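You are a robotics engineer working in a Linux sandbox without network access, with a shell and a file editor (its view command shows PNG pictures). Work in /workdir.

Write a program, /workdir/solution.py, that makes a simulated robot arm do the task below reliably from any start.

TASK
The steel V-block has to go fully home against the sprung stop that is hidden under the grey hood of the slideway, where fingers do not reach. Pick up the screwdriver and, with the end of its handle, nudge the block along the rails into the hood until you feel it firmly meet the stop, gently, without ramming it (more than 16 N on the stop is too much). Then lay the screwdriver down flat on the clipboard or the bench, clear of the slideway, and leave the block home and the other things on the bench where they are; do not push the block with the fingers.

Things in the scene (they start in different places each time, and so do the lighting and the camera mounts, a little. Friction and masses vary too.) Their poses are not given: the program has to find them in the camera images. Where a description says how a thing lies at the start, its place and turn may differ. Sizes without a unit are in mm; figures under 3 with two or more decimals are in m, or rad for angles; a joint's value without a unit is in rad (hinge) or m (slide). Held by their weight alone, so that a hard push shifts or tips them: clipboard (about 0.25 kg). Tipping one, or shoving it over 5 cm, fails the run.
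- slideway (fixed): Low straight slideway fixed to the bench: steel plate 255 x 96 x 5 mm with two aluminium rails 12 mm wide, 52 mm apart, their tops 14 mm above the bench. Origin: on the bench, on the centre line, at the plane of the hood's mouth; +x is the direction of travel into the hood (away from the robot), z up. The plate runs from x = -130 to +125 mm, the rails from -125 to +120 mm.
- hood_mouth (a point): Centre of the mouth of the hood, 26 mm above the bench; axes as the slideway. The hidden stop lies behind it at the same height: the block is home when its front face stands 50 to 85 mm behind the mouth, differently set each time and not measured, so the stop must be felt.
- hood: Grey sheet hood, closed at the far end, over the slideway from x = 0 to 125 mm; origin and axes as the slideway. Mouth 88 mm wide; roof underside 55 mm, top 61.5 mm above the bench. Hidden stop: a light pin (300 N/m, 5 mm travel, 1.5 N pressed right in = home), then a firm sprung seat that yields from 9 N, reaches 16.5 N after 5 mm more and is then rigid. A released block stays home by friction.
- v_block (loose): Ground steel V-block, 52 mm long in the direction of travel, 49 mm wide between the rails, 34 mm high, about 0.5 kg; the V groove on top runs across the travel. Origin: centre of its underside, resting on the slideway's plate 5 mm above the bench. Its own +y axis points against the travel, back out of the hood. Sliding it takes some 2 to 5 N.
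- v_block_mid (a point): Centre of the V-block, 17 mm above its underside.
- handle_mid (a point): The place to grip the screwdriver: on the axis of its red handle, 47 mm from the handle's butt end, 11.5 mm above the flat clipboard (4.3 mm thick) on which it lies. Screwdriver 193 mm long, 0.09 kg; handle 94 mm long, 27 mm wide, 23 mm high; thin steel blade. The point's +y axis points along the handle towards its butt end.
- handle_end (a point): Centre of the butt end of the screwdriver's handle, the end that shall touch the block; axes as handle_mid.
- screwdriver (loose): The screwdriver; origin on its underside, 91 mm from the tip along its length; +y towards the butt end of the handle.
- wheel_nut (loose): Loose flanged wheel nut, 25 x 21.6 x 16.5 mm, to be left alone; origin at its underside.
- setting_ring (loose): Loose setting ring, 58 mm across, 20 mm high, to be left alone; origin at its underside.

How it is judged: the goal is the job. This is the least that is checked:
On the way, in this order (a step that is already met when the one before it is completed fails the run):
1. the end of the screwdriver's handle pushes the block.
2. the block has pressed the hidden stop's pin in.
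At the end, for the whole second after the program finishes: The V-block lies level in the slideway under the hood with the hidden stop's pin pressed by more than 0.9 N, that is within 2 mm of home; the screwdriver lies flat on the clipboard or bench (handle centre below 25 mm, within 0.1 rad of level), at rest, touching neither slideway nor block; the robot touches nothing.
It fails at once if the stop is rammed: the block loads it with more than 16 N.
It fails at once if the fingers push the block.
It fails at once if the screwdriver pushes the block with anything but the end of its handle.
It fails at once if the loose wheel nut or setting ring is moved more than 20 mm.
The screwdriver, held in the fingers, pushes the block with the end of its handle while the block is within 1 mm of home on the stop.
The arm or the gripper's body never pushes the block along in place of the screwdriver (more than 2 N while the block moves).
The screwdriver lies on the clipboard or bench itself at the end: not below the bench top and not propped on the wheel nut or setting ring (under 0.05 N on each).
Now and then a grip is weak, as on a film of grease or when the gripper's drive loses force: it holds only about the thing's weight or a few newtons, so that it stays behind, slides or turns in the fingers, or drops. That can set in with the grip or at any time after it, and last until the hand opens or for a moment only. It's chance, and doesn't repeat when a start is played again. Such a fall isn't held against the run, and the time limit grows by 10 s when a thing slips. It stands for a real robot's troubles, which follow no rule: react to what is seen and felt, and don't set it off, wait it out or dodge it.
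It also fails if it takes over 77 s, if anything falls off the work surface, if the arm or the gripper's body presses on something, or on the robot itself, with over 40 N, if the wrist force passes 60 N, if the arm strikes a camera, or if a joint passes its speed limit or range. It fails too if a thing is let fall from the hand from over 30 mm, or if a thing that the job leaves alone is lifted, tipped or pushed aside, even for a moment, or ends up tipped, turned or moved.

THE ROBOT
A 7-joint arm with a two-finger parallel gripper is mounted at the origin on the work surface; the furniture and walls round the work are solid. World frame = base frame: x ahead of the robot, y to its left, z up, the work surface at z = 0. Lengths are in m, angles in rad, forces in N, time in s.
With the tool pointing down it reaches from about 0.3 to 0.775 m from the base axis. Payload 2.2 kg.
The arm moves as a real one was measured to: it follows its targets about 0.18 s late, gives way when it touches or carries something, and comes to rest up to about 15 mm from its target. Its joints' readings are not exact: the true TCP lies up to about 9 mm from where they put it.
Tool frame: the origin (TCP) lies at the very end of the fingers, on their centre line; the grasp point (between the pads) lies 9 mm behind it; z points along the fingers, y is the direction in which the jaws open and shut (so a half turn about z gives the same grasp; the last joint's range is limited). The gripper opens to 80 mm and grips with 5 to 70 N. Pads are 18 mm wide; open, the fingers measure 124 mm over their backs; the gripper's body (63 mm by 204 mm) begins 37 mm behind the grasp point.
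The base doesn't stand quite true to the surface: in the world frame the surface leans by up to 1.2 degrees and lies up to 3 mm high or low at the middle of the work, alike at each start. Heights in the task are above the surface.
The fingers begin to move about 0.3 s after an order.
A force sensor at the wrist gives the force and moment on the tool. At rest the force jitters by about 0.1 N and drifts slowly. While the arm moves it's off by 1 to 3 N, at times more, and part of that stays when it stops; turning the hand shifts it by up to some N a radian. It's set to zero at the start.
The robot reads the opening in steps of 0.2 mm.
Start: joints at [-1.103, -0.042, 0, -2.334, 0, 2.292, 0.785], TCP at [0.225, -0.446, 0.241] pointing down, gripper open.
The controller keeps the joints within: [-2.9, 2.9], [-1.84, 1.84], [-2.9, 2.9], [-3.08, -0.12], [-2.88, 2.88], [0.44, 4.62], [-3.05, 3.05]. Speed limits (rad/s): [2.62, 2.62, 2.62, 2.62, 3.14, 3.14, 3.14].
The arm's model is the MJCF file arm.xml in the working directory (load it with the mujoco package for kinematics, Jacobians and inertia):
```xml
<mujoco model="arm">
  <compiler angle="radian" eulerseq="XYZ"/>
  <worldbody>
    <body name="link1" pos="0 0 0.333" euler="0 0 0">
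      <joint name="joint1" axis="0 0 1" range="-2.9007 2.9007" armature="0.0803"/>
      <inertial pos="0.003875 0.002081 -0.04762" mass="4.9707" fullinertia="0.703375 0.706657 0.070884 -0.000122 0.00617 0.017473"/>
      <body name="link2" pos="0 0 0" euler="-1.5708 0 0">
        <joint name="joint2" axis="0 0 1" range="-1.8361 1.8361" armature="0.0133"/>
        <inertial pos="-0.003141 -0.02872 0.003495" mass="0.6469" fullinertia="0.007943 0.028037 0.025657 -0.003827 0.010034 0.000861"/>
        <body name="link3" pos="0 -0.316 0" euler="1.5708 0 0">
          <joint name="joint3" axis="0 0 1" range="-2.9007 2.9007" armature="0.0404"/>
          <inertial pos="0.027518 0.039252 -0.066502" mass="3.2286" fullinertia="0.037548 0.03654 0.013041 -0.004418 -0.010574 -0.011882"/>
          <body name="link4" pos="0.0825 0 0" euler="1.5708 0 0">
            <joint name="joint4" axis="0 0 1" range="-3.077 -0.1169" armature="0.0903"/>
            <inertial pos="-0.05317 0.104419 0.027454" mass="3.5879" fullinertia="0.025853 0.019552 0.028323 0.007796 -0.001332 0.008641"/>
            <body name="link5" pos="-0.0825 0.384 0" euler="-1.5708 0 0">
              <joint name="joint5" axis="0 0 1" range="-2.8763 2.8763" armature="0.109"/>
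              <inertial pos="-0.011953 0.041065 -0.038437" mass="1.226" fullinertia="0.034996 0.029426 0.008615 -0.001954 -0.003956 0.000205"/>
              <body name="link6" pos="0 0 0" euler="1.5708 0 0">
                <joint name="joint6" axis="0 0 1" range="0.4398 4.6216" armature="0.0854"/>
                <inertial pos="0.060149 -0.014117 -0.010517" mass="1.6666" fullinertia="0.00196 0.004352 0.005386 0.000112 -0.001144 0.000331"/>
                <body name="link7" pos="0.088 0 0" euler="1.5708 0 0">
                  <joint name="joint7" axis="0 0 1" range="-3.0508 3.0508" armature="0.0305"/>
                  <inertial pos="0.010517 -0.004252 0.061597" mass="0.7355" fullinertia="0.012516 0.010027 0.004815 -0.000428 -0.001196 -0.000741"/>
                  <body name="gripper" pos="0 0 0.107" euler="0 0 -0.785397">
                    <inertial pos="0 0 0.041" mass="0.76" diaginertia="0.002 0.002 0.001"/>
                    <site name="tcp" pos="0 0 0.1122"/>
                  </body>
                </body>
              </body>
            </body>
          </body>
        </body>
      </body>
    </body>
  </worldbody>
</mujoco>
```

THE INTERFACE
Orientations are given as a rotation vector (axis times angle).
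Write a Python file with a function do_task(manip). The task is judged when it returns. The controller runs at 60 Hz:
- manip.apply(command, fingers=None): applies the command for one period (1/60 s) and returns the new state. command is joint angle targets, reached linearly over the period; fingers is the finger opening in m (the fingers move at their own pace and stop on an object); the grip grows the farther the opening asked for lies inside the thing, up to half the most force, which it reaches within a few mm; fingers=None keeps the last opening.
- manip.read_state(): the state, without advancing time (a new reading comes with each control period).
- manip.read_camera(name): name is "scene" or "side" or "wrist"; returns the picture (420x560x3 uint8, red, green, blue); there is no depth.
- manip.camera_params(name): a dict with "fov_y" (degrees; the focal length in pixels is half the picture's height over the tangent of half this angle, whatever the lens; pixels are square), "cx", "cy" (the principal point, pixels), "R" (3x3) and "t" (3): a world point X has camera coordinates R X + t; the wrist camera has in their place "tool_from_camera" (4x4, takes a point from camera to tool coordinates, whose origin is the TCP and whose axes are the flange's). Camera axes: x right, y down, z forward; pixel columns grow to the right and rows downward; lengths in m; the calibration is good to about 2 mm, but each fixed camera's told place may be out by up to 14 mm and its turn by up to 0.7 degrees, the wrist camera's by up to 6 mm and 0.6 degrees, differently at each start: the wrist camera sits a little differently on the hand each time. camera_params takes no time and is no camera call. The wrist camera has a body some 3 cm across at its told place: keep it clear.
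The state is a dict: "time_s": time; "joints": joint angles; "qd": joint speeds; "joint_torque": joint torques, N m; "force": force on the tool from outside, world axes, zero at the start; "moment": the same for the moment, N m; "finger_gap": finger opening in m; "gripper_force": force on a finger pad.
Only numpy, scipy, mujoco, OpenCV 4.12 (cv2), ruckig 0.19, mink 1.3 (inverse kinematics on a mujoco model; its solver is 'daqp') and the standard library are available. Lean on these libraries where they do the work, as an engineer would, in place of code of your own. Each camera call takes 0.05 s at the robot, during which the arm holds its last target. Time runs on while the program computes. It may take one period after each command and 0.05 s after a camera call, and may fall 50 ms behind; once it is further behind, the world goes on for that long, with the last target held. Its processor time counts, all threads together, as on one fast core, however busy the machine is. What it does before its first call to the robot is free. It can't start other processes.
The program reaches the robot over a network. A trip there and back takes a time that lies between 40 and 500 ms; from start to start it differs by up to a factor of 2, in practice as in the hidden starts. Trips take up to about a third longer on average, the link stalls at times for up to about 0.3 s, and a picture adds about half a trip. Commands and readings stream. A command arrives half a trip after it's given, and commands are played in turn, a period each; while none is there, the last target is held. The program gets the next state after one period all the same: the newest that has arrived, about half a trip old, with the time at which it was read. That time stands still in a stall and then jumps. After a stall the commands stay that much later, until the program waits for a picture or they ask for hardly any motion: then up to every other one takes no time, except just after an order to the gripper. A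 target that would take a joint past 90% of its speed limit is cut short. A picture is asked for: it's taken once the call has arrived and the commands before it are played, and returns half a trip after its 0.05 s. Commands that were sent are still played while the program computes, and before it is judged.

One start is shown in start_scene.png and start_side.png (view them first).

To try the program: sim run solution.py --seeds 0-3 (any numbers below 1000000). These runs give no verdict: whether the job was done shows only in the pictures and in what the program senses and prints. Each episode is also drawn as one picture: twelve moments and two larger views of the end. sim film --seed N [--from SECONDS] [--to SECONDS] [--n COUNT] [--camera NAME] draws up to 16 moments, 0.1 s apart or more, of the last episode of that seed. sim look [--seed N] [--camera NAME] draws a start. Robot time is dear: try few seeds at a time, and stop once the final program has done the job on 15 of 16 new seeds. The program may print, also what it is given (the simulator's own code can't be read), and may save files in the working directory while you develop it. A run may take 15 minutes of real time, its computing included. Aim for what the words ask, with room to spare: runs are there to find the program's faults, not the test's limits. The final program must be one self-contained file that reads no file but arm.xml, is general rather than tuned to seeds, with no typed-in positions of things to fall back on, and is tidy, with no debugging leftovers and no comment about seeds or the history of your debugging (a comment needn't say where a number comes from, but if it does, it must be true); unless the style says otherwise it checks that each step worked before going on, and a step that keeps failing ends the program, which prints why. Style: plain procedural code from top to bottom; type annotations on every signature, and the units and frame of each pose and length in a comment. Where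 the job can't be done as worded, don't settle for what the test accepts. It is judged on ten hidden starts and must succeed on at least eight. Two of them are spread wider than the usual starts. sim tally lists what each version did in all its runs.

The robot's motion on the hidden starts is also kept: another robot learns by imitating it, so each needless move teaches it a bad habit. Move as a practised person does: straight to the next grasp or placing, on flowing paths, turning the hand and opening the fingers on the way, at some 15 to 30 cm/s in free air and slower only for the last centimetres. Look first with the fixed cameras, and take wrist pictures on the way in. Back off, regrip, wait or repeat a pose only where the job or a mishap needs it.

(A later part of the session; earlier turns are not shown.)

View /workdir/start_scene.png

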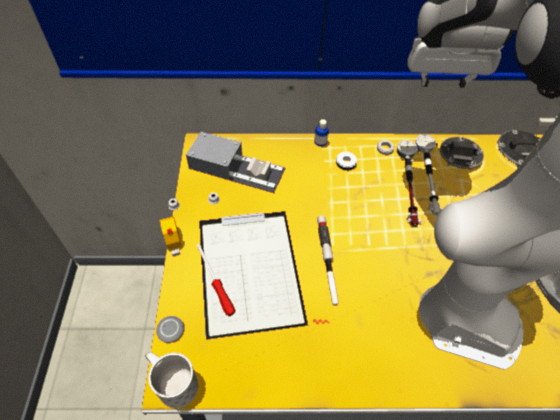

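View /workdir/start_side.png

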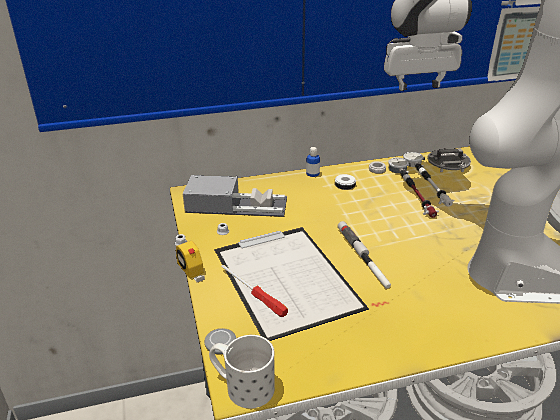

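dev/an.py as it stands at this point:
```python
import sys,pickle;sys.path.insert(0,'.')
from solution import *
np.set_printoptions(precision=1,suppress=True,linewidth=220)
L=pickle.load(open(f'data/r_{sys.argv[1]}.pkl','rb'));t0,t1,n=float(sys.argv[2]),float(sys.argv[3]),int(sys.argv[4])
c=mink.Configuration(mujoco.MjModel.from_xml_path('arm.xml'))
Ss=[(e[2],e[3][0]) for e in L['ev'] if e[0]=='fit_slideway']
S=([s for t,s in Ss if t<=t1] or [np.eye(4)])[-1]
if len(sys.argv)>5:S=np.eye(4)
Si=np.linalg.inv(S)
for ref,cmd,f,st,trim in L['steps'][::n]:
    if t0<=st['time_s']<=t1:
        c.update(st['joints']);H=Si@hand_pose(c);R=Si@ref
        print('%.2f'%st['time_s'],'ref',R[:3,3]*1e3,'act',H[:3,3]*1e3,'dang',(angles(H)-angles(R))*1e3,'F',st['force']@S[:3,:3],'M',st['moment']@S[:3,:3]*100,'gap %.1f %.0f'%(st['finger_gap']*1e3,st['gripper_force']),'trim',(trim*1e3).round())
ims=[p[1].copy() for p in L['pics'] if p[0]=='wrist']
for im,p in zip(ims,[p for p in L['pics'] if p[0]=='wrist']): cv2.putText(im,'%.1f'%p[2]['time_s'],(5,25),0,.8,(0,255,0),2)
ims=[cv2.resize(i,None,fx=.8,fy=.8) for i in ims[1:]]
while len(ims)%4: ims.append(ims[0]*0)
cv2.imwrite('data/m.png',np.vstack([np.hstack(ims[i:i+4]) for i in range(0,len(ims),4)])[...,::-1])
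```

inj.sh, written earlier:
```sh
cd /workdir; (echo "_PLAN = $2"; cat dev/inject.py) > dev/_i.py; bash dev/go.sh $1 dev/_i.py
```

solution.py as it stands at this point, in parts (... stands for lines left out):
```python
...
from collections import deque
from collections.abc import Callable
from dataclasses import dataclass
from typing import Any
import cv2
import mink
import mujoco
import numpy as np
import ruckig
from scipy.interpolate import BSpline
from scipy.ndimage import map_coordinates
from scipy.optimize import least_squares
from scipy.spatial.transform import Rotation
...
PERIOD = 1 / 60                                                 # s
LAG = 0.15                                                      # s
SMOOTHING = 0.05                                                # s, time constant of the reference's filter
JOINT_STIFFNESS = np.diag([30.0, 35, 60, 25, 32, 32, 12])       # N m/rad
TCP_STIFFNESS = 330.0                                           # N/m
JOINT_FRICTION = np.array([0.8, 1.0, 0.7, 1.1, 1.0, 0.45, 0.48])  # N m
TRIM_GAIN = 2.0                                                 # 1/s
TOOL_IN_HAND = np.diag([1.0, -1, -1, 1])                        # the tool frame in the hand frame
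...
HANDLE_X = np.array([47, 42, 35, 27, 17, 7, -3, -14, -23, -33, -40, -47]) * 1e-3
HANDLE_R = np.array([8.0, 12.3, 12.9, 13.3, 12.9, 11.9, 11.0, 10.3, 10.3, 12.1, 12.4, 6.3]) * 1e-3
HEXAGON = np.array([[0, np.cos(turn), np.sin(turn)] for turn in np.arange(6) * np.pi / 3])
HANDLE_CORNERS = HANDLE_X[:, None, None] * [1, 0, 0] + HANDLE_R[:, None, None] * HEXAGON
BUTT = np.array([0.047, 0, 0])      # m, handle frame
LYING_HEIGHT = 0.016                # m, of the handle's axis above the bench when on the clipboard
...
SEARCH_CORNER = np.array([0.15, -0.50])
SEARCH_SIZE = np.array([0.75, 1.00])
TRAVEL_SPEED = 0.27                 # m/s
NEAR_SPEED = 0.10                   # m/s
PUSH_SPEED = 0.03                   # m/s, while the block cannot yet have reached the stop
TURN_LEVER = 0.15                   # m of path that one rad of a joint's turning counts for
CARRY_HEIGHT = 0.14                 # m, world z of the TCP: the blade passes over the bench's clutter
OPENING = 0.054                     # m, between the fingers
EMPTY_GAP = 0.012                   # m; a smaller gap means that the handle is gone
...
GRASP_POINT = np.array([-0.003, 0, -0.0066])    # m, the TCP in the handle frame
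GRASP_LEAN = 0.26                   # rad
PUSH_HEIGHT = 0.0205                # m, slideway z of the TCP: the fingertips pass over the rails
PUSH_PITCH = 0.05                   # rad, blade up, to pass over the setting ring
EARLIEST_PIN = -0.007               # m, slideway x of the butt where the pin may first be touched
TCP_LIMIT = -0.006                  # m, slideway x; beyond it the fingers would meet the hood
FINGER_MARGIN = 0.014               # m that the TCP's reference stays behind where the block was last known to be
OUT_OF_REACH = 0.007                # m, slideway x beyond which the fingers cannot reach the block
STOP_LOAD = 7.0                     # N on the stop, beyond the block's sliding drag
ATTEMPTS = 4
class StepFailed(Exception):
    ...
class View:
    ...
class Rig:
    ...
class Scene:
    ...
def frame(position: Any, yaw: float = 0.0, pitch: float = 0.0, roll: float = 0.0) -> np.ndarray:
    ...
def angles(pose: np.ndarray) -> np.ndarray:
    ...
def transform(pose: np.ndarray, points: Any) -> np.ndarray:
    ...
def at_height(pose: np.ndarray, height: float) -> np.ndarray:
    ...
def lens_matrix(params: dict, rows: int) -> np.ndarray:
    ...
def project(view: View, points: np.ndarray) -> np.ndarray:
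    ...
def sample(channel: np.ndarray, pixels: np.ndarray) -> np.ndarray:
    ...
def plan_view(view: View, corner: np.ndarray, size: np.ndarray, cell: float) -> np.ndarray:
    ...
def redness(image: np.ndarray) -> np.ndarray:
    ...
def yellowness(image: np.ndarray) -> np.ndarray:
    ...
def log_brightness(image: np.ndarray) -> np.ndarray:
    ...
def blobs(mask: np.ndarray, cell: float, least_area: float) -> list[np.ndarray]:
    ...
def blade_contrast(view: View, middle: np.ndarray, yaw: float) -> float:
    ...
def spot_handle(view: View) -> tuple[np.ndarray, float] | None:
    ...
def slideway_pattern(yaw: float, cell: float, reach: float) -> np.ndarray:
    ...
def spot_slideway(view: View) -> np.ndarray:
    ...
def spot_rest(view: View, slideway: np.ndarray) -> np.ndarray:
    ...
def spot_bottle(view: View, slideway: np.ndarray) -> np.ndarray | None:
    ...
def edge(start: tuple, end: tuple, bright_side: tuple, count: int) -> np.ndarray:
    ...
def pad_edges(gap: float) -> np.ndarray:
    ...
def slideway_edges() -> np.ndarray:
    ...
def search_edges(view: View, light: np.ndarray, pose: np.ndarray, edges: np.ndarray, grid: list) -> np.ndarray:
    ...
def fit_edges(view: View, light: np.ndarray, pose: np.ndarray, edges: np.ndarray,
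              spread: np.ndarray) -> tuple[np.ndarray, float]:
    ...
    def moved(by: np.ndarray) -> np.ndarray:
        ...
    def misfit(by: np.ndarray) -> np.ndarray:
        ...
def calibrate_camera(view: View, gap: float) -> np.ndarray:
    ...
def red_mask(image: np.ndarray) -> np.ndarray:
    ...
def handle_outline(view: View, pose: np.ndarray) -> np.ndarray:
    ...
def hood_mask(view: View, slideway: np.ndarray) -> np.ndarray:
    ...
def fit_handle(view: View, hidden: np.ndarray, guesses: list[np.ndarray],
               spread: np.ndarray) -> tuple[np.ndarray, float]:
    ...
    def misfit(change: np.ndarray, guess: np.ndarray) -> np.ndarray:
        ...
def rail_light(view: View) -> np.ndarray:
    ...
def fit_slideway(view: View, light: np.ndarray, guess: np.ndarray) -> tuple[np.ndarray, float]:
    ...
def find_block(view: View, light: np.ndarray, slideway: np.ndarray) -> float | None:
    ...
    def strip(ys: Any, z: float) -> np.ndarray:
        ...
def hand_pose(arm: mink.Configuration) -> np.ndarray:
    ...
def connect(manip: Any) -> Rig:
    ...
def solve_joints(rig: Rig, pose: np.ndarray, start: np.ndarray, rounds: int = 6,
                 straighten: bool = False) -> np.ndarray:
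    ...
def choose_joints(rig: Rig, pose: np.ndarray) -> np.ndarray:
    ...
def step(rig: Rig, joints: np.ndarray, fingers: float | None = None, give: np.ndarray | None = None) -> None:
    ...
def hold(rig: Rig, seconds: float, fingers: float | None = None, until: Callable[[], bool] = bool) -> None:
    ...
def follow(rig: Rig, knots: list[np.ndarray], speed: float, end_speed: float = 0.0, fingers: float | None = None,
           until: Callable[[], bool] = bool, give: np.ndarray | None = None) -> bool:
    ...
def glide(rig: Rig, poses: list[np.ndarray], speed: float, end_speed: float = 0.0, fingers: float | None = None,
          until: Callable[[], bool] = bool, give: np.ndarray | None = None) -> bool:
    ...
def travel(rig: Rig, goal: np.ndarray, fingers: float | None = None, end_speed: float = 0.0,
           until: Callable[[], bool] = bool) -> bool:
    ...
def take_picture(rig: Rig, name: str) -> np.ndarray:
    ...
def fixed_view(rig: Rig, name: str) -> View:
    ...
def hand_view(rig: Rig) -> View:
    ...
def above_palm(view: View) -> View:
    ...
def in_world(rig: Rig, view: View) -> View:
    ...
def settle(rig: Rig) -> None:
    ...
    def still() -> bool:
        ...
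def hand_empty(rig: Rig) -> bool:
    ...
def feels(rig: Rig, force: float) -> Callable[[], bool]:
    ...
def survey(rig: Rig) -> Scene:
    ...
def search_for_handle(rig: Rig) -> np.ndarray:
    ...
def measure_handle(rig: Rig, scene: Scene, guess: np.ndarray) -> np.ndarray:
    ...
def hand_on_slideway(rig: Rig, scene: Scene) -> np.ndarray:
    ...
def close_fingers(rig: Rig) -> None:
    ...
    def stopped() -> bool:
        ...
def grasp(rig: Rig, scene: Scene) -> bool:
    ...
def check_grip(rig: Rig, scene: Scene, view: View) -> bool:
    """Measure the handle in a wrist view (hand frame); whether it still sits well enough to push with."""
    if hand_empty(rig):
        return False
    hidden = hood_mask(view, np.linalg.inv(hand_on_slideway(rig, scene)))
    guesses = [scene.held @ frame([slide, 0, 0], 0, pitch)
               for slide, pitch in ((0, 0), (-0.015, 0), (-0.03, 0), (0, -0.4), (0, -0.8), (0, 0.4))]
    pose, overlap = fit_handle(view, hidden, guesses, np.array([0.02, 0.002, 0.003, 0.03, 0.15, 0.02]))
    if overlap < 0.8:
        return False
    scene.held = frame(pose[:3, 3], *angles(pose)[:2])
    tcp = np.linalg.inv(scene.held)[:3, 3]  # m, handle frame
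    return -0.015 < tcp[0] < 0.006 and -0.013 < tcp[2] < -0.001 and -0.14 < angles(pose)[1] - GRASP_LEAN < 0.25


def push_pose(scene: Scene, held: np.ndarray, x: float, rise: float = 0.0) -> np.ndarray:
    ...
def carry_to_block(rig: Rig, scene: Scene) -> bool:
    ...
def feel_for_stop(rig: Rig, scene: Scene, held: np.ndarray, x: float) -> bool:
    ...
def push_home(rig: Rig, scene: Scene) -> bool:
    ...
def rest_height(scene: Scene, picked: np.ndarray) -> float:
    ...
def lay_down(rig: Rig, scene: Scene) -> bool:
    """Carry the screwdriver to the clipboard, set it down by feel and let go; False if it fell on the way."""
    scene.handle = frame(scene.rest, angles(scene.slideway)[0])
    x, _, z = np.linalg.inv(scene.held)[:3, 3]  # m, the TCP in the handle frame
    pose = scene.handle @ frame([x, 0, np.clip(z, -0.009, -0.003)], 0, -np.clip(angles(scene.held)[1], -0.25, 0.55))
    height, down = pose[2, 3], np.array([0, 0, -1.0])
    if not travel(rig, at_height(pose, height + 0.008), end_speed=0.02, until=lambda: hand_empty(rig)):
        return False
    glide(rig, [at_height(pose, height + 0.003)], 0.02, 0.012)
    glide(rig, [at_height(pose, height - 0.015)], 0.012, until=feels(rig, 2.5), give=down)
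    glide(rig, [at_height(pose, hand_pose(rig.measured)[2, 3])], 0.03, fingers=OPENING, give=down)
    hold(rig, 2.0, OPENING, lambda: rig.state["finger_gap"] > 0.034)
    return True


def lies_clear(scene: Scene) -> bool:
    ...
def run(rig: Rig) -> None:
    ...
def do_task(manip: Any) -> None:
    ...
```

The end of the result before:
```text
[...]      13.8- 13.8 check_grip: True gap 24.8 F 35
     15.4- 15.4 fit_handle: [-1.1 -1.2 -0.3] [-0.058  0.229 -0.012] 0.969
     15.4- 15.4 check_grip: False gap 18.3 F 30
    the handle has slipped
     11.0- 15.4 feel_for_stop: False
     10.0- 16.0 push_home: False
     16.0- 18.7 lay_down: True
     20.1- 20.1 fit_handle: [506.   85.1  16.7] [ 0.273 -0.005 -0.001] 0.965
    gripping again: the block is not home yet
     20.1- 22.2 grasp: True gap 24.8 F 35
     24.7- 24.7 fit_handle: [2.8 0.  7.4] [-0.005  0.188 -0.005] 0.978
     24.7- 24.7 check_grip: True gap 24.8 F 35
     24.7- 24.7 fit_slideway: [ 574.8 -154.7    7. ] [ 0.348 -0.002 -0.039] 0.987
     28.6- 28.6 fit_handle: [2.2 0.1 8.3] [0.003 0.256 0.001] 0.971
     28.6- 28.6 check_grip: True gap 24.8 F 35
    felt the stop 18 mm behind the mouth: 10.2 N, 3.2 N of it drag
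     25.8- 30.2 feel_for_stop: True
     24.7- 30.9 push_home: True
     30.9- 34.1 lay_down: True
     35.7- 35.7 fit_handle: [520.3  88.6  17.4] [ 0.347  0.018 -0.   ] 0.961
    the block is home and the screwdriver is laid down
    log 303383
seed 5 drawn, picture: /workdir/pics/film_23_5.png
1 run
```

```bash
cd /workdir; python - <<'E'
import pickle,numpy as np
L=pickle.load(open('data/r_303383.pkl','rb'))
F=np.array([s[3]['force'] for s in L['steps']]);i=np.linalg.norm(F,axis=1).argmax();print(L['steps'][i][3]['time_s'],F[i])
s=open('solution.py').read()
s=s.replace('''    pose, overlap = fit_handle(view, hidden, guesses, np.array([0.02, 0.002, 0.003, 0.03, 0.15, 0.02]))
''','''    butt_hidden = sample(hidden, project(view, transform(scene.held, BUTT))) > 0
    spread = np.array([0.02, 0.002, 0.003, 0.03, 0.02 if butt_hidden else 0.15, 0.02])
    pose, overlap = fit_handle(view, hidden, guesses, spread)
''')
open('solution.py','w').write(s)
E
python dev/an.py 303383 28.8 31 6 | cut -c1-130
bash dev/inj.sh 6 "('push_home',0.6,6,0.0268)"; bash dev/inj.sh 7 "('carry_to_block',1.3,0.6,0.05)";  bash dev/inj.sh 8 "('push_home',4.6,0.6,0.05)"
```

```text
17.8083 [-25.23250659  -2.87845832  44.56938936]
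28.92 ref [-23.4  -0.   20.5] act [-32.8  -0.   19.9] dang [ 0.3 -0.5 -0.8] F [-4.9 -0.6 -0.3] M [  4.9 107.7   5.7] gap 24.8 35 t
29.01 ref [-22.   -0.   20.5] act [-32.4  -0.1  20. ] dang [ 0.2 -0.1 -0.4] F [-4.6 -0.5 -0.6] M [  2.7 108.1   3.5] gap 24.8 35 t
29.11 ref [-20.5  -0.   20.5] act [-31.5  -0.   20.1] dang [0.  0.3 0.2] F [-5.1 -0.8 -1.1] M [  1.1 112.3   4.8] gap 24.8 35 trim
29.20 ref [-19.   -0.   20.5] act [-30.5   0.1  20.1] dang [-0.2  0.7  0.9] F [-5.2 -1.  -0.7] M [ -0.7 117.5   3.1] gap 24.8 35 t
29.32 ref [-17.6  -0.   20.5] act [-29.4   0.1  20.1] dang [-0.5  1.6  1.7] F [-6.8 -0.6 -0.2] M [  0.6 153.1   5. ] gap 24.8 35 t
29.42 ref [-16.1  -0.   20.5] act [-29.5   0.1  19.9] dang [-0.7  3.8  2.7] F [-6.9 -0.5 -0.1] M [  7.4 149.4   7.2] gap 24.8 35 t
29.52 ref [-14.8  -0.   20.5] act [-29.4   0.   19.9] dang [-0.8  5.6  3.3] F [-7.7 -0.2  0.2] M [  7.8 162.6   9.3] gap 24.8 35 t
29.62 ref [-13.5  -0.   20.5] act [-29.4   0.   19.9] dang [-0.9  7.4  3.8] F [-8.4 -0.2  0.4] M [  9.7 176.8   9.8] gap 24.8 35 t
29.72 ref [-12.3  -0.   20.5] act [-29.4   0.   19.9] dang [-0.9  8.8  4.1] F [-9.1 -0.1  0.5] M [ 11.9 188.6  11.2] gap 24.8 35 t
29.82 ref [-11.2  -0.   20.5] act [-29.3  -0.   19.9] dang [-1.   9.7  4.2] F [-9.6 -0.1  0.6] M [ 12.  200.8  12.9] gap 24.8 35 t
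29.90 ref [-10.2  -0.   20.5] act [-29.3  -0.   19.9] dang [-1.  10.1  4.1] F [-10.1  -0.1   0.9] M [ 14.2 208.6  11.9] gap 24.8 3
30.02 ref [-9.2 -0.  20.5] act [-29.3  -0.   19.8] dang [-1.  10.3  4. ] F [-10.7  -0.1   0.8] M [ 13.1 218.7  12.4] gap 24.8 35 t
30.12 ref [-8.3 -0.  20.5] act [-29.2  -0.   19.8] dang [-0.8 10.3  3.9] F [-10.8  -0.1   0.8] M [ 14.1 228.   12.8] gap 24.8 35 t
30.21 ref [-9.5 -0.1 20.5] act [-29.2  -0.   19.8] dang [-0.9 10.3  3.9] F [-11.3  -0.1   1. ] M [ 15.  234.6  14. ] gap 24.8 35 t
30.32 ref [-15.6  -0.2  20.5] act [-29.2  -0.   19.8] dang [-0.8 10.4  3.8] F [-11.9  -0.    1.1] M [ 14.1 241.8  13.1] gap 24.8 3
30.41 ref [-27.3  -0.4  20.5] act [-29.2  -0.1  19.8] dang [-0.9 10.5  3.6] F [-11.2   0.3   1. ] M [ 20.5 229.2  15.2] gap 24.8 3
30.52 ref [-41.3  -0.5  20.7] act [-29.4  -0.6  19.8] dang [-1.2  6.9  1.2] F [-6.9  1.8  0.2] M [ 51.4 149.6  23.8] gap 24.8 35 t
30.54 ref [-55.2  -0.4  21.3] act [-29.5  -0.6  19.8] dang [-0.9  4.2  0. ] F [-4.8  1.6  0.1] M [ 48.4 117.3  21.7] gap 24.8 35 t
30.72 ref [-67.2  -0.2  26.8] act [-33.9  -2.4  20.6] dang [ -4.9 -19.4  -9.3] F [ 1.  -0.2 -0.3] M [ 6.  24.1  3.1] gap 24.8 35 t
30.82 ref [-69.4  -0.2  40.5] act [-41.3  -3.8  20.3] dang [ -6.5 -20.4 -10.1] F [ 0.3 -0.7 -0.4] M [ 3.4 28.3  2.5] gap 24.8 35 t
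30.92 ref [-69.7  -0.2  52.8] act [-50.2  -4.2  19.9] dang [ -6.6 -17.1  -8.6] F [-0.4 -0.4 -1.2] M [ 3.  25.2  2. ] gap 24.8 35 t
seed 6: stopped at 9.00 s: the program stopped with an error, or used up its computing time (9.0 s, 0.2 s of it while the program computed)
  peaks (forces smoothed over 0.04 s; joint_speed as a share of its limit): {'wrist_N': 2.93, 'joint_speed': 0.31}
  printed:
    Traceback (most recent call last):
      File "/workdir/dev/logged.py", line 968, in do_task
        try: _do(_M(m))
             ~~~^^^^^^^
      File "/workdir/dev/logged.py", line 930, in do_task
        run(connect(manip))
        ~~~^^^^^^^^^^^^^^^^
      File "/workdir/dev/logged.py", line 914, in run
        if not scene.home and carry_to_block(rig, scene):
                              ~~~~~~~~~~~~~~^^^^^^^^^^^^
      File "/workdir/dev/logged.py", line 979, in g
        _phase.setdefault(n, len(_L['steps'])); return f(*a, **k)
                                                       ~^^^^^^^^^
      File "/workdir/dev/logged.py", line 794, in carry_to_block
        if not check_grip(rig, scene, view):
               ~~~~~~~~~~^^^^^^^^^^^^^^^^^^
      File "/workdir/dev/logged.py", line 956, in g
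        t0 = _rig[0].state['time_s']; r = f(*a, **k); s = _rig[0].state
                                          ~^^^^^^^^^
      File "/workdir/dev/logged.py", line 758, in check_grip
        butt_hidden = sample(hidden, project(view, transform(scene.held, BUTT))) > 0
                      ~~~~~~^^^^^^^^^^^^^^^^^^^^^^^^^^^^^^^^^^^^^^^^^^^^^^^^^^^^
      File "/workdir/dev/logged.py", line 151, in sample
        return map_coordinates(channel, [pixels[..., 1], pixels[..., 0]], order=1, cval=np.nan)
    RuntimeError: input and output rank must be > 0
      0.0-  0.5 survey: Scene(handle=array([ trip 0.11 bottle None slide [625. -95.   0.] [0.24 0.   0.  ] h [492.2 162.3  16. ] [0.72 0.   0.  ]
      4.4-  4.4 fit_handle: [487.9 152.6  14.4] [ 0.705  0.03  -0.001] 0.959
      4.4-  6.5 grasp: True gap 24.8 F 35
    log 367164
seed 6 drawn, picture: /workdir/pics/film_24_6.png
1 run
seed 7: stopped at 9.09 s: the program stopped with an error, or used up its computing time (9.09 s, 0.2 s of it while the program computed)
  peaks (forces smoothed over 0.04 s; joint_speed as a share of its limit): {'wrist_N': 2.21, 'joint_speed': 0.46}
  printed:
    Traceback (most recent call last):
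      File "/workdir/dev/logged.py", line 968, in do_task
        try: _do(_M(m))
             ~~~^^^^^^^
      File "/workdir/dev/logged.py", line 930, in do_task
        run(connect(manip))
        ~~~^^^^^^^^^^^^^^^^
      File "/workdir/dev/logged.py", line 914, in run
        if not scene.home and carry_to_block(rig, scene):
                              ~~~~~~~~~~~~~~^^^^^^^^^^^^
      File "/workdir/dev/logged.py", line 979, in g
        _phase.setdefault(n, len(_L['steps'])); return f(*a, **k)
                                                       ~^^^^^^^^^
      File "/workdir/dev/logged.py", line 794, in carry_to_block
        if not check_grip(rig, scene, view):
               ~~~~~~~~~~^^^^^^^^^^^^^^^^^^
      File "/workdir/dev/logged.py", line 956, in g
        t0 = _rig[0].state['time_s']; r = f(*a, **k); s = _rig[0].state
                                          ~^^^^^^^^^
      File "/workdir/dev/logged.py", line 758, in check_grip
        butt_hidden = sample(hidden, project(view, transform(scene.held, BUTT))) > 0
                      ~~~~~~^^^^^^^^^^^^^^^^^^^^^^^^^^^^^^^^^^^^^^^^^^^^^^^^^^^^
      File "/workdir/dev/logged.py", line 151, in sample
        return map_coordinates(channel, [pixels[..., 1], pixels[..., 0]], order=1, cval=np.nan)
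    RuntimeError: input and output rank must be > 0
      0.0-  0.5 survey: Scene(handle=array([ trip 0.11 bottle None slide [ 565. -100.    0.] [0.16 0.   0.  ] h [484.6 181.6  16. ] [-0.391  0.     0.   ]
      4.4-  4.4 fit_handle: [504.8 175.3  15.3] [-0.371  0.012  0.002] 0.959
      4.4-  6.5 grasp: True gap 24.8 F 35
    log 965977
seed 7 drawn, picture: /workdir/pics/film_25_7.png
1 run
seed 8: stopped at 9.87 s: the program stopped with an error, or used up its computing time (9.87 s, 0.52 s of it while the program computed)
  peaks (forces smoothed over 0.04 s; joint_speed as a share of its limit): {'wrist_N': 2.17, 'joint_speed': 0.38}
  printed:
    Traceback (most recent call last):
      File "/workdir/dev/logged.py", line 968, in do_task
        try: _do(_M(m))
             ~~~^^^^^^^
      File "/workdir/dev/logged.py", line 930, in do_task
        run(connect(manip))
        ~~~^^^^^^^^^^^^^^^^
      File "/workdir/dev/logged.py", line 914, in run
        if not scene.home and carry_to_block(rig, scene):
                              ~~~~~~~~~~~~~~^^^^^^^^^^^^
      File "/workdir/dev/logged.py", line 979, in g
        _phase.setdefault(n, len(_L['steps'])); return f(*a, **k)
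                                                       ~^^^^^^^^^
      File "/workdir/dev/logged.py", line 794, in carry_to_block
        if not check_grip(rig, scene, view):
               ~~~~~~~~~~^^^^^^^^^^^^^^^^^^
      File "/workdir/dev/logged.py", line 956, in g
        t0 = _rig[0].state['time_s']; r = f(*a, **k); s = _rig[0].state
                                          ~^^^^^^^^^
      File "/workdir/dev/logged.py", line 758, in check_grip
        butt_hidden = sample(hidden, project(view, transform(scene.held, BUTT))) > 0
                      ~~~~~~^^^^^^^^^^^^^^^^^^^^^^^^^^^^^^^^^^^^^^^^^^^^^^^^^^^^
      File "/workdir/dev/logged.py", line 151, in sample
        return map_coordinates(channel, [pixels[..., 1], pixels[..., 0]], order=1, cval=np.nan)
    RuntimeError: input and output rank must be > 0
      0.0-  0.4 survey: Scene(handle=array([ trip 0.07 bottle [-0.095 -0.16   0.052] slide [ 545. -165.    0.] [0.32 0.   0.  ] h [509.9 186.8  16. ] [0.036 0.    0.   ]
      4.9-  4.9 fit_handle: [500.5 192.5  14.5] [ 0.053  0.006 -0.   ] 0.958
      4.9-  6.9 grasp: True gap 24.8 F 35
    log 119083
seed 8 drawn, picture: /workdir/pics/film_26_8.png
1 run
```

```bash
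cd /workdir; sed -i 's/butt_hidden = sample(hidden, project(view, transform(scene.held, BUTT))) > 0/butt_hidden = sample(hidden.astype(np.float32), project(view, transform(scene.held, [BUTT])))[0] > 0/' solution.py; python dev/an.py 303383 17.3 18.9 3 w| cut -c1-140; python dev/an.py 303383 32.5 34.1 4 w| cut -c1-140
```

```text
17.34 ref [520.5  84.   55.1] act [524.2  55.   98. ] dang [ 8.2  9.3 -4.9] F [-0.6 -1.5  2.2] M [-10.3  36.3   3.4] gap 18.3 30 trim [ 0.  
17.38 ref [519.4  86.5  46.3] act [523.   61.9  92.6] dang [ 6.4  9.2 -3.4] F [-0.2 -0.1  2.7] M [-7.9 32.3  3. ] gap 18.3 30 trim [-0.  0. 
17.42 ref [518.4  87.9  38.8] act [521.2  69.8  85. ] dang [ 4.   9.  -1.1] F [-0.6  0.5  1.2] M [-4.9 35.3  4.7] gap 18.3 30 trim [ 0.  0. 
17.49 ref [517.6  88.6  32.7] act [517.4  80.9  69.8] dang [-0.9  8.9  3.2] F [-1.   0.7  0.7] M [-0.5 41.4  4.7] gap 18.3 30 trim [-0.  0. 
17.54 ref [517.   88.9  28.1] act [515.2  85.7  59.5] dang [-3.8  8.8  5.2] F [-1.1  0.3 -0.5] M [-2.5 41.7  5.1] gap 18.3 30 trim [-0.  0. 
17.58 ref [516.6  88.9  25. ] act [513.7  88.1  51.4] dang [-5.7  8.7  6.1] F [-1.2 -0.8 -0.8] M [-4.2 42.   3.7] gap 18.3 30 trim [-0.  0. 
17.64 ref [516.4  88.9  23.1] act [512.2  89.6  41.2] dang [-7.1  8.5  6.3] F [-1.8 -0.4 -1.7] M [-8.4 42.1  3. ] gap 18.3 30 trim [-0.  0. 
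17.69 ref [516.2  88.9  22.1] act [511.6  89.7  33.9] dang [-7.3  8.2  5.7] F [-1.2 -0.5 -3.2] M [-13.5  41.3   2.9] gap 18.3 30 trim [-0.  
17.73 ref [516.2  88.9  21.1] act [511.3  89.3  28.9] dang [-7.1  7.9  4.9] F [ 0. -0. -3.] M [-14.1  41.7   2.2] gap 18.3 30 trim [-0.  1. 
17.79 ref [516.2  88.9  20.1] act [511.4  88.7  23.8] dang [-6.6  7.6  3.7] F [-0.8 -0.  -2.9] M [-17.1  40.5   1.3] gap 18.3 30 trim [-0.  
17.84 ref [516.2  88.9  19.1] act [512.1  88.8  23.4] dang [-5.3  3.7  2.2] F [-0.6 -0.9 -1.5] M [-14.3  36.    2.2] gap 18.3 30 trim [-0.  
17.89 ref [516.2  88.9  18.1] act [512.9  88.8  23.6] dang [-4.8  2.5  1.2] F [-0.4 -1.2 -1.4] M [-14.1  36.9   1.2] gap 18.3 30 trim [-0.  
17.94 ref [516.2  88.9  17.3] act [513.7  88.8  23.4] dang [-4.7  1.9  0.6] F [-4.6 -1.1  6.4] M [ -3.2 101.    6.5] gap 18.3 32 trim [-0.  
17.98 ref [516.2  88.9  16.9] act [514.1  88.8  23.4] dang [-4.6  1.6  0.2] F [-1.9 -0.9  2.1] M [-12.7  62.6   3.2] gap 18.3 31 trim [-0.  
18.04 ref [516.2  88.9  16.3] act [514.5  88.9  23.3] dang [-4.3  1.2 -0.3] F [-3.  -0.8  4.6] M [-13.1  79.4   4.4] gap 18.3 31 trim [ -1. 
18.09 ref [516.2  88.9  16.4] act [514.7  88.9  23.3] dang [-4.1  1.1 -0.6] F [-3.5 -1.2  5.2] M [-15.8  87.4   5.2] gap 18.3 31 trim [ -1. 
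18.12 ref [516.2  88.9  17.2] act [514.8  88.9  23.3] dang [-3.9  0.9 -0.8] F [-3.6 -1.2  4.9] M [-14.7  86.1   4.5] gap 18.3 31 trim [ -2. 
18.18 ref [516.2  88.9  18.6] act [514.9  88.9  23.3] dang [-3.8  0.7 -1. ] F [-3.9 -1.1  5.4] M [-15.1  89.1   5.8] gap 18.3 31 trim [ -2. 
18.23 ref [516.2  88.9  20.1] act [515.   88.9  23.3] dang [-3.7  0.5 -1.1] F [-4.3 -1.2  5.8] M [-16.6  92.8   6.1] gap 18.3 32 trim [ -3. 
18.28 ref [516.2  88.9  21.6] act [515.2  88.9  23.3] dang [-3.7  0.2 -1.2] F [-3.1 -1.   3.1] M [-15.4  74.7   3. ] gap 18.3 31 trim [ -3. 
18.32 ref [516.2  88.9  22.8] act [515.4  89.   23.4] dang [-3.7 -0.1 -1.3] F [-2.2 -0.8  1.4] M [-15.1  59.2   3.3] gap 18.3 30 trim [ -4. 
18.39 ref [516.2  88.9  23.3] act [515.7  89.   23.5] dang [-3.8 -0.5 -1.3] F [-0.3 -0.6 -0.5] M [-12.5  33.3   2.3] gap 18.3 30 trim [ -4. 
18.44 ref [516.2  88.9  23.3] act [515.7  89.   23.5] dang [-3.8 -0.5 -1.3] F [-0.5 -0.4 -0.6] M [-9.1 39.1  2.8] gap 18.3 30 trim [ -5.   4
18.49 ref [516.2  88.9  23.3] act [515.7  88.7  23.5] dang [-4.7 -0.6 -1.3] F [-0.4 -0.2 -0.2] M [-0.5 40.5  6.9] gap 19.3 0 trim [ -5.   5.
18.54 ref [516.2  88.9  23.3] act [515.9  88.1  23.7] dang [-7.  -0.9 -1. ] F [ 0.  -0.7 -0.7] M [-10.8  37.6   1.6] gap 23.1 0 trim [ -5.  
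18.57 ref [516.2  88.9  23.3] act [516.1  87.6  23.8] dang [-9.  -1.1 -0.8] F [ 0.  -0.6 -0.3] M [-11.7  36.2   0.9] gap 26.0 0 trim [ -6.  
18.63 ref [516.2  88.9  23.3] act [516.2  86.4  23.8] dang [-12.4  -1.1  -0.3] F [-0.9 -0.6 -0.4] M [-14.1  37.    2.2] gap 31.4 0 trim [ -6
18.67 ref [516.2  88.9  23.3] act [516.4  85.8  23.8] dang [-14.   -1.1  -0. ] F [-0.5 -0.9 -0.8] M [-14.3  39.    2.4] gap 34.7 0 trim [ -6
18.73 ref [516.2  88.9  23.4] act [516.5  84.9  23.8] dang [-16.1  -1.2   0.3] F [-0.4 -0.9 -0.1] M [-14.4  35.7   1.2] gap 40.6 0 trim [ -5
18.79 ref [516.1  88.8  24.3] act [516.6  84.3  23.8] dang [-17.5  -1.    0.5] F [ 0.1 -0.7 -0.1] M [-15.1  36.1   2.4] gap 47.2 0 trim [ -5
18.83 ref [515.7  88.8  26.5] act [516.7  84.2  23.8] dang [-17.5  -0.2   0.1] F [-0.6 -0.8 -0.3] M [-14.4  37.7   0.9] gap 51.0 0 trim [ -4
18.89 ref [515.1  88.6  30.2] act [516.7  84.3  23.8] dang [-17.1   1.2  -0.4] F [-0.7 -0.6 -0.2] M [-14.5  37.9   1. ] gap 53.0 0 trim [ -3
32.51 ref [515.8  88.6  20.2] act [517.2  82.5  65.1] dang [-3.4 10.8  5. ] F [-0.1  0.3 -1.1] M [-2.6 40.7  4.4] gap 24.8 35 trim [ 0.  0. 
32.56 ref [515.4  88.6  17.8] act [514.7  86.5  54.5] dang [-5.9  9.5  7.2] F [-1.4  1.  -1.3] M [-5.8 46.7  5.7] gap 24.8 35 trim [-0.  0. 
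32.64 ref [515.3  88.6  16.6] act [511.6  89.1  38.6] dang [-7.9  8.6  7.9] F [-0.9 -0.7 -1.9] M [-12.4  49.7   4. ] gap 24.8 35 trim [ 0.  
32.72 ref [515.3  88.6  15.3] act [510.3  89.   27.5] dang [-7.7  8.4  6.5] F [-1.2 -0.4 -3.5] M [-17.   47.7   3. ] gap 24.8 35 trim [ 0.  
32.77 ref [515.3  88.6  14. ] act [510.   88.4  21.2] dang [-6.9  8.2  5. ] F [ 0.3 -0.7 -2.9] M [-18.   47.6   1.9] gap 24.8 35 trim [ 0.  
32.85 ref [515.3  88.6  12.7] act [510.4  87.6  16.3] dang [-6.   7.7  3.3] F [-0.3 -0.5 -2.9] M [-20.2  45.6   1.5] gap 24.8 35 trim [ 0.  
32.92 ref [515.3  88.6  11.9] act [511.3  87.3  14.4] dang [-5.7  7.2  2.2] F [-0.3 -1.  -1.8] M [-18.   44.9   0.7] gap 24.8 35 trim [ 1.  
32.98 ref [515.3  88.6  11.2] act [512.4  87.2  13.7] dang [-5.6  6.5  1.4] F [-0.3 -0.6 -0.7] M [-16.3  44.4   2.1] gap 24.8 35 trim [  1. 
33.03 ref [515.4  88.6  10.4] act [513.3  87.2  13.3] dang [-5.5  5.9  0.9] F [-0.8 -0.7 -1.1] M [-16.8  44.5   1.3] gap 24.8 35 trim [  1. 
33.11 ref [515.4  88.6   9.6] act [514.6  87.3  12.8] dang [-5.4  4.8  0.2] F [-0.4 -1.  -1.2] M [-16.8  43.8   1.4] gap 24.8 35 trim [  1. 
33.17 ref [515.4  88.6   8.8] act [515.5  87.4  12.1] dang [-5.2  3.9 -0.3] F [-0.3 -0.8 -1.3] M [-16.7  43.9   1.3] gap 24.8 35 trim [  0. 
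33.25 ref [515.4  88.6   8. ] act [516.4  87.7  11.5] dang [-4.9  2.8 -0.6] F [-0.3 -0.4 -0.6] M [-17.   42.6   2.6] gap 24.8 35 trim [  0. 
33.32 ref [515.4  88.6   7.2] act [517.   88.   10.9] dang [-4.4  2.  -0.8] F [-0.1 -0.8 -0.9] M [-17.2  43.9   1.7] gap 24.8 35 trim [ -0. 
33.38 ref [515.4  88.6   7.1] act [517.3  88.3  10.8] dang [-3.5  0.4 -1.3] F [-1.9 -1.6  1.5] M [-22.3  57.6   2.4] gap 24.8 35 trim [ -1. 
33.45 ref [515.4  88.6   8.4] act [517.6  88.4  10.8] dang [-2.4 -0.9 -1.9] F [-2.  -1.5  1.7] M [-24.3  56.7   1.4] gap 24.8 35 trim [ -1. 
33.52 ref [515.3  88.6  10.1] act [517.7  88.5  10.7] dang [-1.4 -1.9 -2.4] F [-2.2 -1.7  2.2] M [-28.   61.    0.6] gap 24.8 35 trim [ -2. 
33.57 ref [515.3  88.6  10.7] act [517.8  88.6  10.8] dang [-0.6 -2.8 -2.7] F [-2.4 -1.9  2.5] M [-29.3  64.    0.8] gap 24.8 35 trim [ -3. 
33.65 ref [515.3  88.6  10.7] act [518.   88.8  10.8] dang [ 0.7 -3.8 -3.2] F [-1.3 -1.8  1. ] M [-29.9  52.1  -0.2] gap 24.8 35 trim [ -3. 
33.72 ref [515.3  88.6  10.7] act [517.9  88.9  10.8] dang [ 1.5 -4.  -3.4] F [-0.3 -1.1 -0.2] M [-22.8  41.4   1.7] gap 24.8 35 trim [ -4. 
33.77 ref [515.3  88.6  10.7] act [518.   88.9  10.8] dang [ 1.5 -4.  -3.4] F [-0.5 -1.1 -0.3] M [-19.   42.2   1.9] gap 24.8 35 trim [ -4. 
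33.84 ref [515.3  88.6  10.7] act [518.   88.9  10.8] dang [ 1.5 -4.1 -3.4] F [-0.8 -0.9 -0.5] M [-13.1  45.3   2.6] gap 25.0 15 trim [ -5. 
33.90 ref [515.3  88.6  10.7] act [518.   88.8  10.8] dang [ 1.4 -4.  -3.4] F [-0.5 -0.8 -0.4] M [-15.2  41.6   2.4] gap 28.1 0 trim [ -6.  
33.94 ref [515.3  88.6  10.7] act [518.   88.6  10.8] dang [ 1.  -4.1 -3.4] F [-0.6 -1.   0. ] M [-15.   43.3   1.2] gap 31.6 0 trim [ -6.  
33.94 ref [515.3  88.6  10.7] act [518.   88.6  10.8] dang [ 1.  -4.1 -3.4] F [-0.6 -1.   0. ] M [-15.   43.3   1.2] gap 31.6 0 trim [ -7.
```

```bash
cd /workdir; python - <<'E'
s=open('solution.py').read()
i=s.index("    if not travel(rig, at_height(pose, height + 0.008)");j=s.index("    glide(rig, [at_height(pose, hand_pose(rig.measured)[2, 3])], 0.03")
s=s[:i]+'''    speed = 0.06 if scene.home else 0.03  # m/s; a handle that has slipped may touch down early
    if not travel(rig, at_height(pose, height + 0.025), end_speed=speed, until=lambda: hand_empty(rig)):
        return False
    if glide(rig, [at_height(pose, height + 0.003)], speed, 0.012, until=lambda: rig.state["force"][2] > 6):
        glide(rig, [at_height(pose, height - 0.015)], 0.012, until=feels(rig, 2.5), give=down)
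'''+s[j:]
open('solution.py','w').write(s)
E
bash dev/inj.sh 6 "('push_home',0.6,6,0.0268)"; bash dev/inj.sh 7 "('carry_to_block',1.3,0.6,0.05)";  bash dev/inj.sh 8 "('push_home',4.6,0.6,0.05)"
```

```text
seed 6: ran (45.22 s, 0.53 s of it while the program computed)
  peaks (forces smoothed over 0.04 s; joint_speed as a share of its limit): {'wrist_N': 13.42, 'joint_speed': 0.33}
  printed:
      0.0-  0.5 survey: Scene(handle=array([ trip 0.11 bottle None slide [625. -95.   0.] [0.24 0.   0.  ] h [492.2 162.3  16. ] [0.72 0.   0.  ]
      4.5-  4.5 fit_handle: [487.9 152.4  15.1] [0.705 0.013 0.002] 0.962
      4.5-  6.5 grasp: True gap 24.8 F 35
      7.1-  8.2 search_for_handle: [491.4 150.3  16. ] [0.682 0.    0.   ]
      9.2-  9.2 fit_handle: [490.7 150.7  15.1] [0.687 0.02  0.001] 0.958
    gripping again: the block is not home yet
      9.2- 11.2 grasp: True gap 24.8 F 35
     13.9- 13.9 fit_handle: [2.9 0.1 7.1] [-0.021  0.275 -0.006] 0.974
     13.9- 13.9 check_grip: True gap 24.8 F 35
     13.9- 13.9 fit_slideway: [ 617.4 -106.     5.6] [ 0.204 -0.002 -0.027] 0.969
     13.9- 13.9 find_block: -0.065
     16.8- 16.8 fit_handle: [-38.8   1.9  12.9] [-0.071  0.361 -0.004] 0.955
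     16.8- 16.8 check_grip: False gap 26.8 F 0
    the handle has slipped
     14.9- 16.8 feel_for_stop: False
     13.9- 17.3 push_home: False
     17.3- 21.7 lay_down: True
     23.6- 23.6 fit_handle: [514.1  84.   16.8] [0.204 0.    0.   ] 0.000
     23.6- 24.7 search_for_handle: [ 474.9 -129.5   16. ] [-0.186  0.     0.   ]
     26.4- 26.4 fit_handle: [ 487.7 -129.9   23. ] [ 0.066 -0.062 -0.001] 0.967
    gripping again: the block is not home yet
     26.4- 28.4 grasp: True gap 24.8 F 35
     29.7- 29.7 fit_handle: [2.3 0.2 6.1] [0.001 0.179 0.008] 0.968
     29.7- 29.7 check_grip: True gap 24.8 F 35
     29.7- 29.7 fit_slideway: [ 616.6 -104.9    6.1] [ 0.205 -0.007 -0.033] 0.986
     32.5- 32.5 fit_handle: [-0.8  0.1  5.7] [0.006 0.14  0.   ] 0.962
     32.5- 32.5 check_grip: True gap 24.8 F 35
     33.3- 33.3 fit_handle: [-0.7  0.1  5.7] [ 0.004  0.142 -0.001] 0.961
     33.3- 33.3 check_grip: True gap 24.8 F 35
     34.7- 34.7 fit_handle: [-3.1 -0.   4.7] [0.004 0.157 0.005] 0.976
     34.7- 34.7 check_grip: True gap 24.8 F 35
     36.1- 36.1 fit_handle: [-1.5  0.1  6. ] [ 0.006  0.158 -0.   ] 0.977
     36.1- 36.1 check_grip: True gap 24.8 F 35
    felt the stop 26 mm behind the mouth: 11.7 N, 4.7 N of it drag
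     30.7- 38.1 feel_for_stop: True
     29.7- 38.9 push_home: True
     38.9- 41.9 lay_down: True
     43.8- 43.8 fit_handle: [519.9  86.7  17.3] [ 0.228  0.006 -0.001] 0.964
    the block is home and the screwdriver is laid down
    log 367164
seed 6 drawn, picture: /workdir/pics/film_27_6.png
1 run
seed 7: ran (29.37 s, 0.42 s of it while the program computed)
  peaks (forces smoothed over 0.04 s; joint_speed as a share of its limit): {'wrist_N': 10.92, 'joint_speed': 0.46}
  printed:
      0.0-  0.5 survey: Scene(handle=array([ trip 0.11 bottle None slide [ 565. -100.    0.] [0.16 0.   0.  ] h [484.6 181.6  16. ] [-0.391  0.     0.   ]
      4.4-  4.4 fit_handle: [504.7 175.3  15.3] [-0.368  0.015 -0.   ] 0.958
      4.4-  6.4 grasp: True gap 24.8 F 35
      9.0-  9.0 fit_handle: [48.6 45.3 29.9] [-0.024  0.383  0.005] 0.152
      9.0-  9.0 check_grip: False gap 25.2 F 0
      9.0-  9.2 lay_down: False
      9.2- 10.3 search_for_handle: [455.2 -28.7  16. ] [0.405 0.    0.   ]
     11.8- 11.8 fit_handle: [454.8 -28.2  17.6] [ 0.374 -0.04  -0.001] 0.957
    gripping again: the block is not home yet
     11.8- 13.9 grasp: True gap 24.8 F 35
     15.8- 15.8 fit_handle: [2.3 0.3 5. ] [-0.008  0.227 -0.001] 0.973
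     15.8- 15.8 check_grip: True gap 24.8 F 35
     15.8- 15.8 fit_slideway: [ 584.2 -116.5    5.7] [ 0.162  0.001 -0.03 ] 0.985
     15.8- 15.8 find_block: -0.088
     18.4- 18.4 fit_handle: [1.  0.3 4.9] [-0.007  0.195  0.001] 0.971
     18.4- 18.4 check_grip: True gap 24.8 F 35
     19.4- 19.4 fit_handle: [1.5 0.3 5.7] [-0.007  0.233 -0.002] 0.972
     19.4- 19.4 check_grip: True gap 24.8 F 35
     20.5- 20.5 fit_handle: [1.5 0.3 5.6] [-0.007  0.23   0.   ] 0.975
     20.5- 20.5 check_grip: True gap 24.8 F 35
     22.3- 22.3 fit_handle: [0.9 0.3 5.2] [-0.005  0.239  0.002] 0.980
     22.3- 22.3 check_grip: True gap 24.8 F 35
    felt the stop 7 mm behind the mouth: 10.3 N, 3.2 N of it drag
     16.8- 23.0 feel_for_stop: True
     15.8- 23.7 push_home: True
     23.7- 26.5 lay_down: True
     28.0- 28.0 fit_handle: [513.9  94.7  16.7] [ 0.143  0.002 -0.001] 0.962
    the block is home and the screwdriver is laid down
    log 965977
seed 7 drawn, picture: /workdir/pics/film_28_7.png
1 run
seed 8: ran (39.38 s, 0.62 s of it while the program computed)
  peaks (forces smoothed over 0.04 s; joint_speed as a share of its limit): {'wrist_N': 11.47, 'joint_speed': 0.38}
  printed:
      0.0-  0.4 survey: Scene(handle=array([ trip 0.07 bottle [-0.095 -0.16   0.052] slide [ 545. -165.    0.] [0.32 0.   0.  ] h [509.9 186.8  16. ] [0.036 0.    0.   ]
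      4.7-  4.7 fit_handle: [500.5 192.4  14.6] [0.052 0.007 0.001] 0.962
      4.7-  6.7 grasp: True gap 24.8 F 35
      9.6-  9.6 fit_handle: [1.7 0.2 7.4] [-0.003  0.254 -0.002] 0.973
      9.6-  9.6 check_grip: True gap 24.8 F 35
      9.6-  9.6 fit_slideway: [ 533.2 -163.2    5.4] [ 0.309  0.003 -0.037] 0.971
      9.6-  9.6 find_block: -0.071
     12.5- 12.5 fit_handle: [0.9 0.1 7.7] [0.    0.248 0.001] 0.970
     12.5- 12.5 check_grip: True gap 24.8 F 35
     13.5- 13.5 fit_handle: [0.9 0.1 7.7] [0.001 0.247 0.   ] 0.971
     13.5- 13.5 check_grip: True gap 24.8 F 35
     14.8- 14.8 fit_handle: [-0.2  0.1  7.5] [-0.001  0.254  0.   ] 0.982
     14.8- 14.8 check_grip: True gap 24.8 F 35
     15.7- 15.7 fit_handle: [ 5.5  1.  -0.3] [0.013 0.248 0.008] 0.950
     15.7- 15.7 check_grip: True gap 46.8 F 0
    the handle has slipped
     10.6- 17.8 feel_for_stop: False
      9.6- 18.6 push_home: False
     18.6- 22.1 lay_down: True
     23.8- 23.8 fit_handle: [487.5  78.6  16.1] [ 0.311  0.012 -0.   ] 0.959
    gripping again: the block is not home yet
     23.8- 25.8 grasp: True gap 24.8 F 35
     28.5- 28.5 fit_handle: [2.9 0.1 8.3] [-0.007  0.204 -0.007] 0.971
     28.5- 28.5 check_grip: True gap 24.8 F 35
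     28.5- 28.5 fit_slideway: [ 534.6 -162.6    6.5] [ 0.31  -0.003 -0.04 ] 0.986
    felt the stop 17 mm behind the mouth: 10.4 N, 3.4 N of it drag
     29.6- 32.6 feel_for_stop: True
     28.5- 33.3 push_home: True
     33.3- 36.5 lay_down: True
     38.0- 38.0 fit_handle: [514.8  89.1  16.8] [ 0.291  0.016 -0.   ] 0.967
    the block is home and the screwdriver is laid down
    log 119083
seed 8 drawn, picture: /workdir/pics/film_29_8.png
1 run
```

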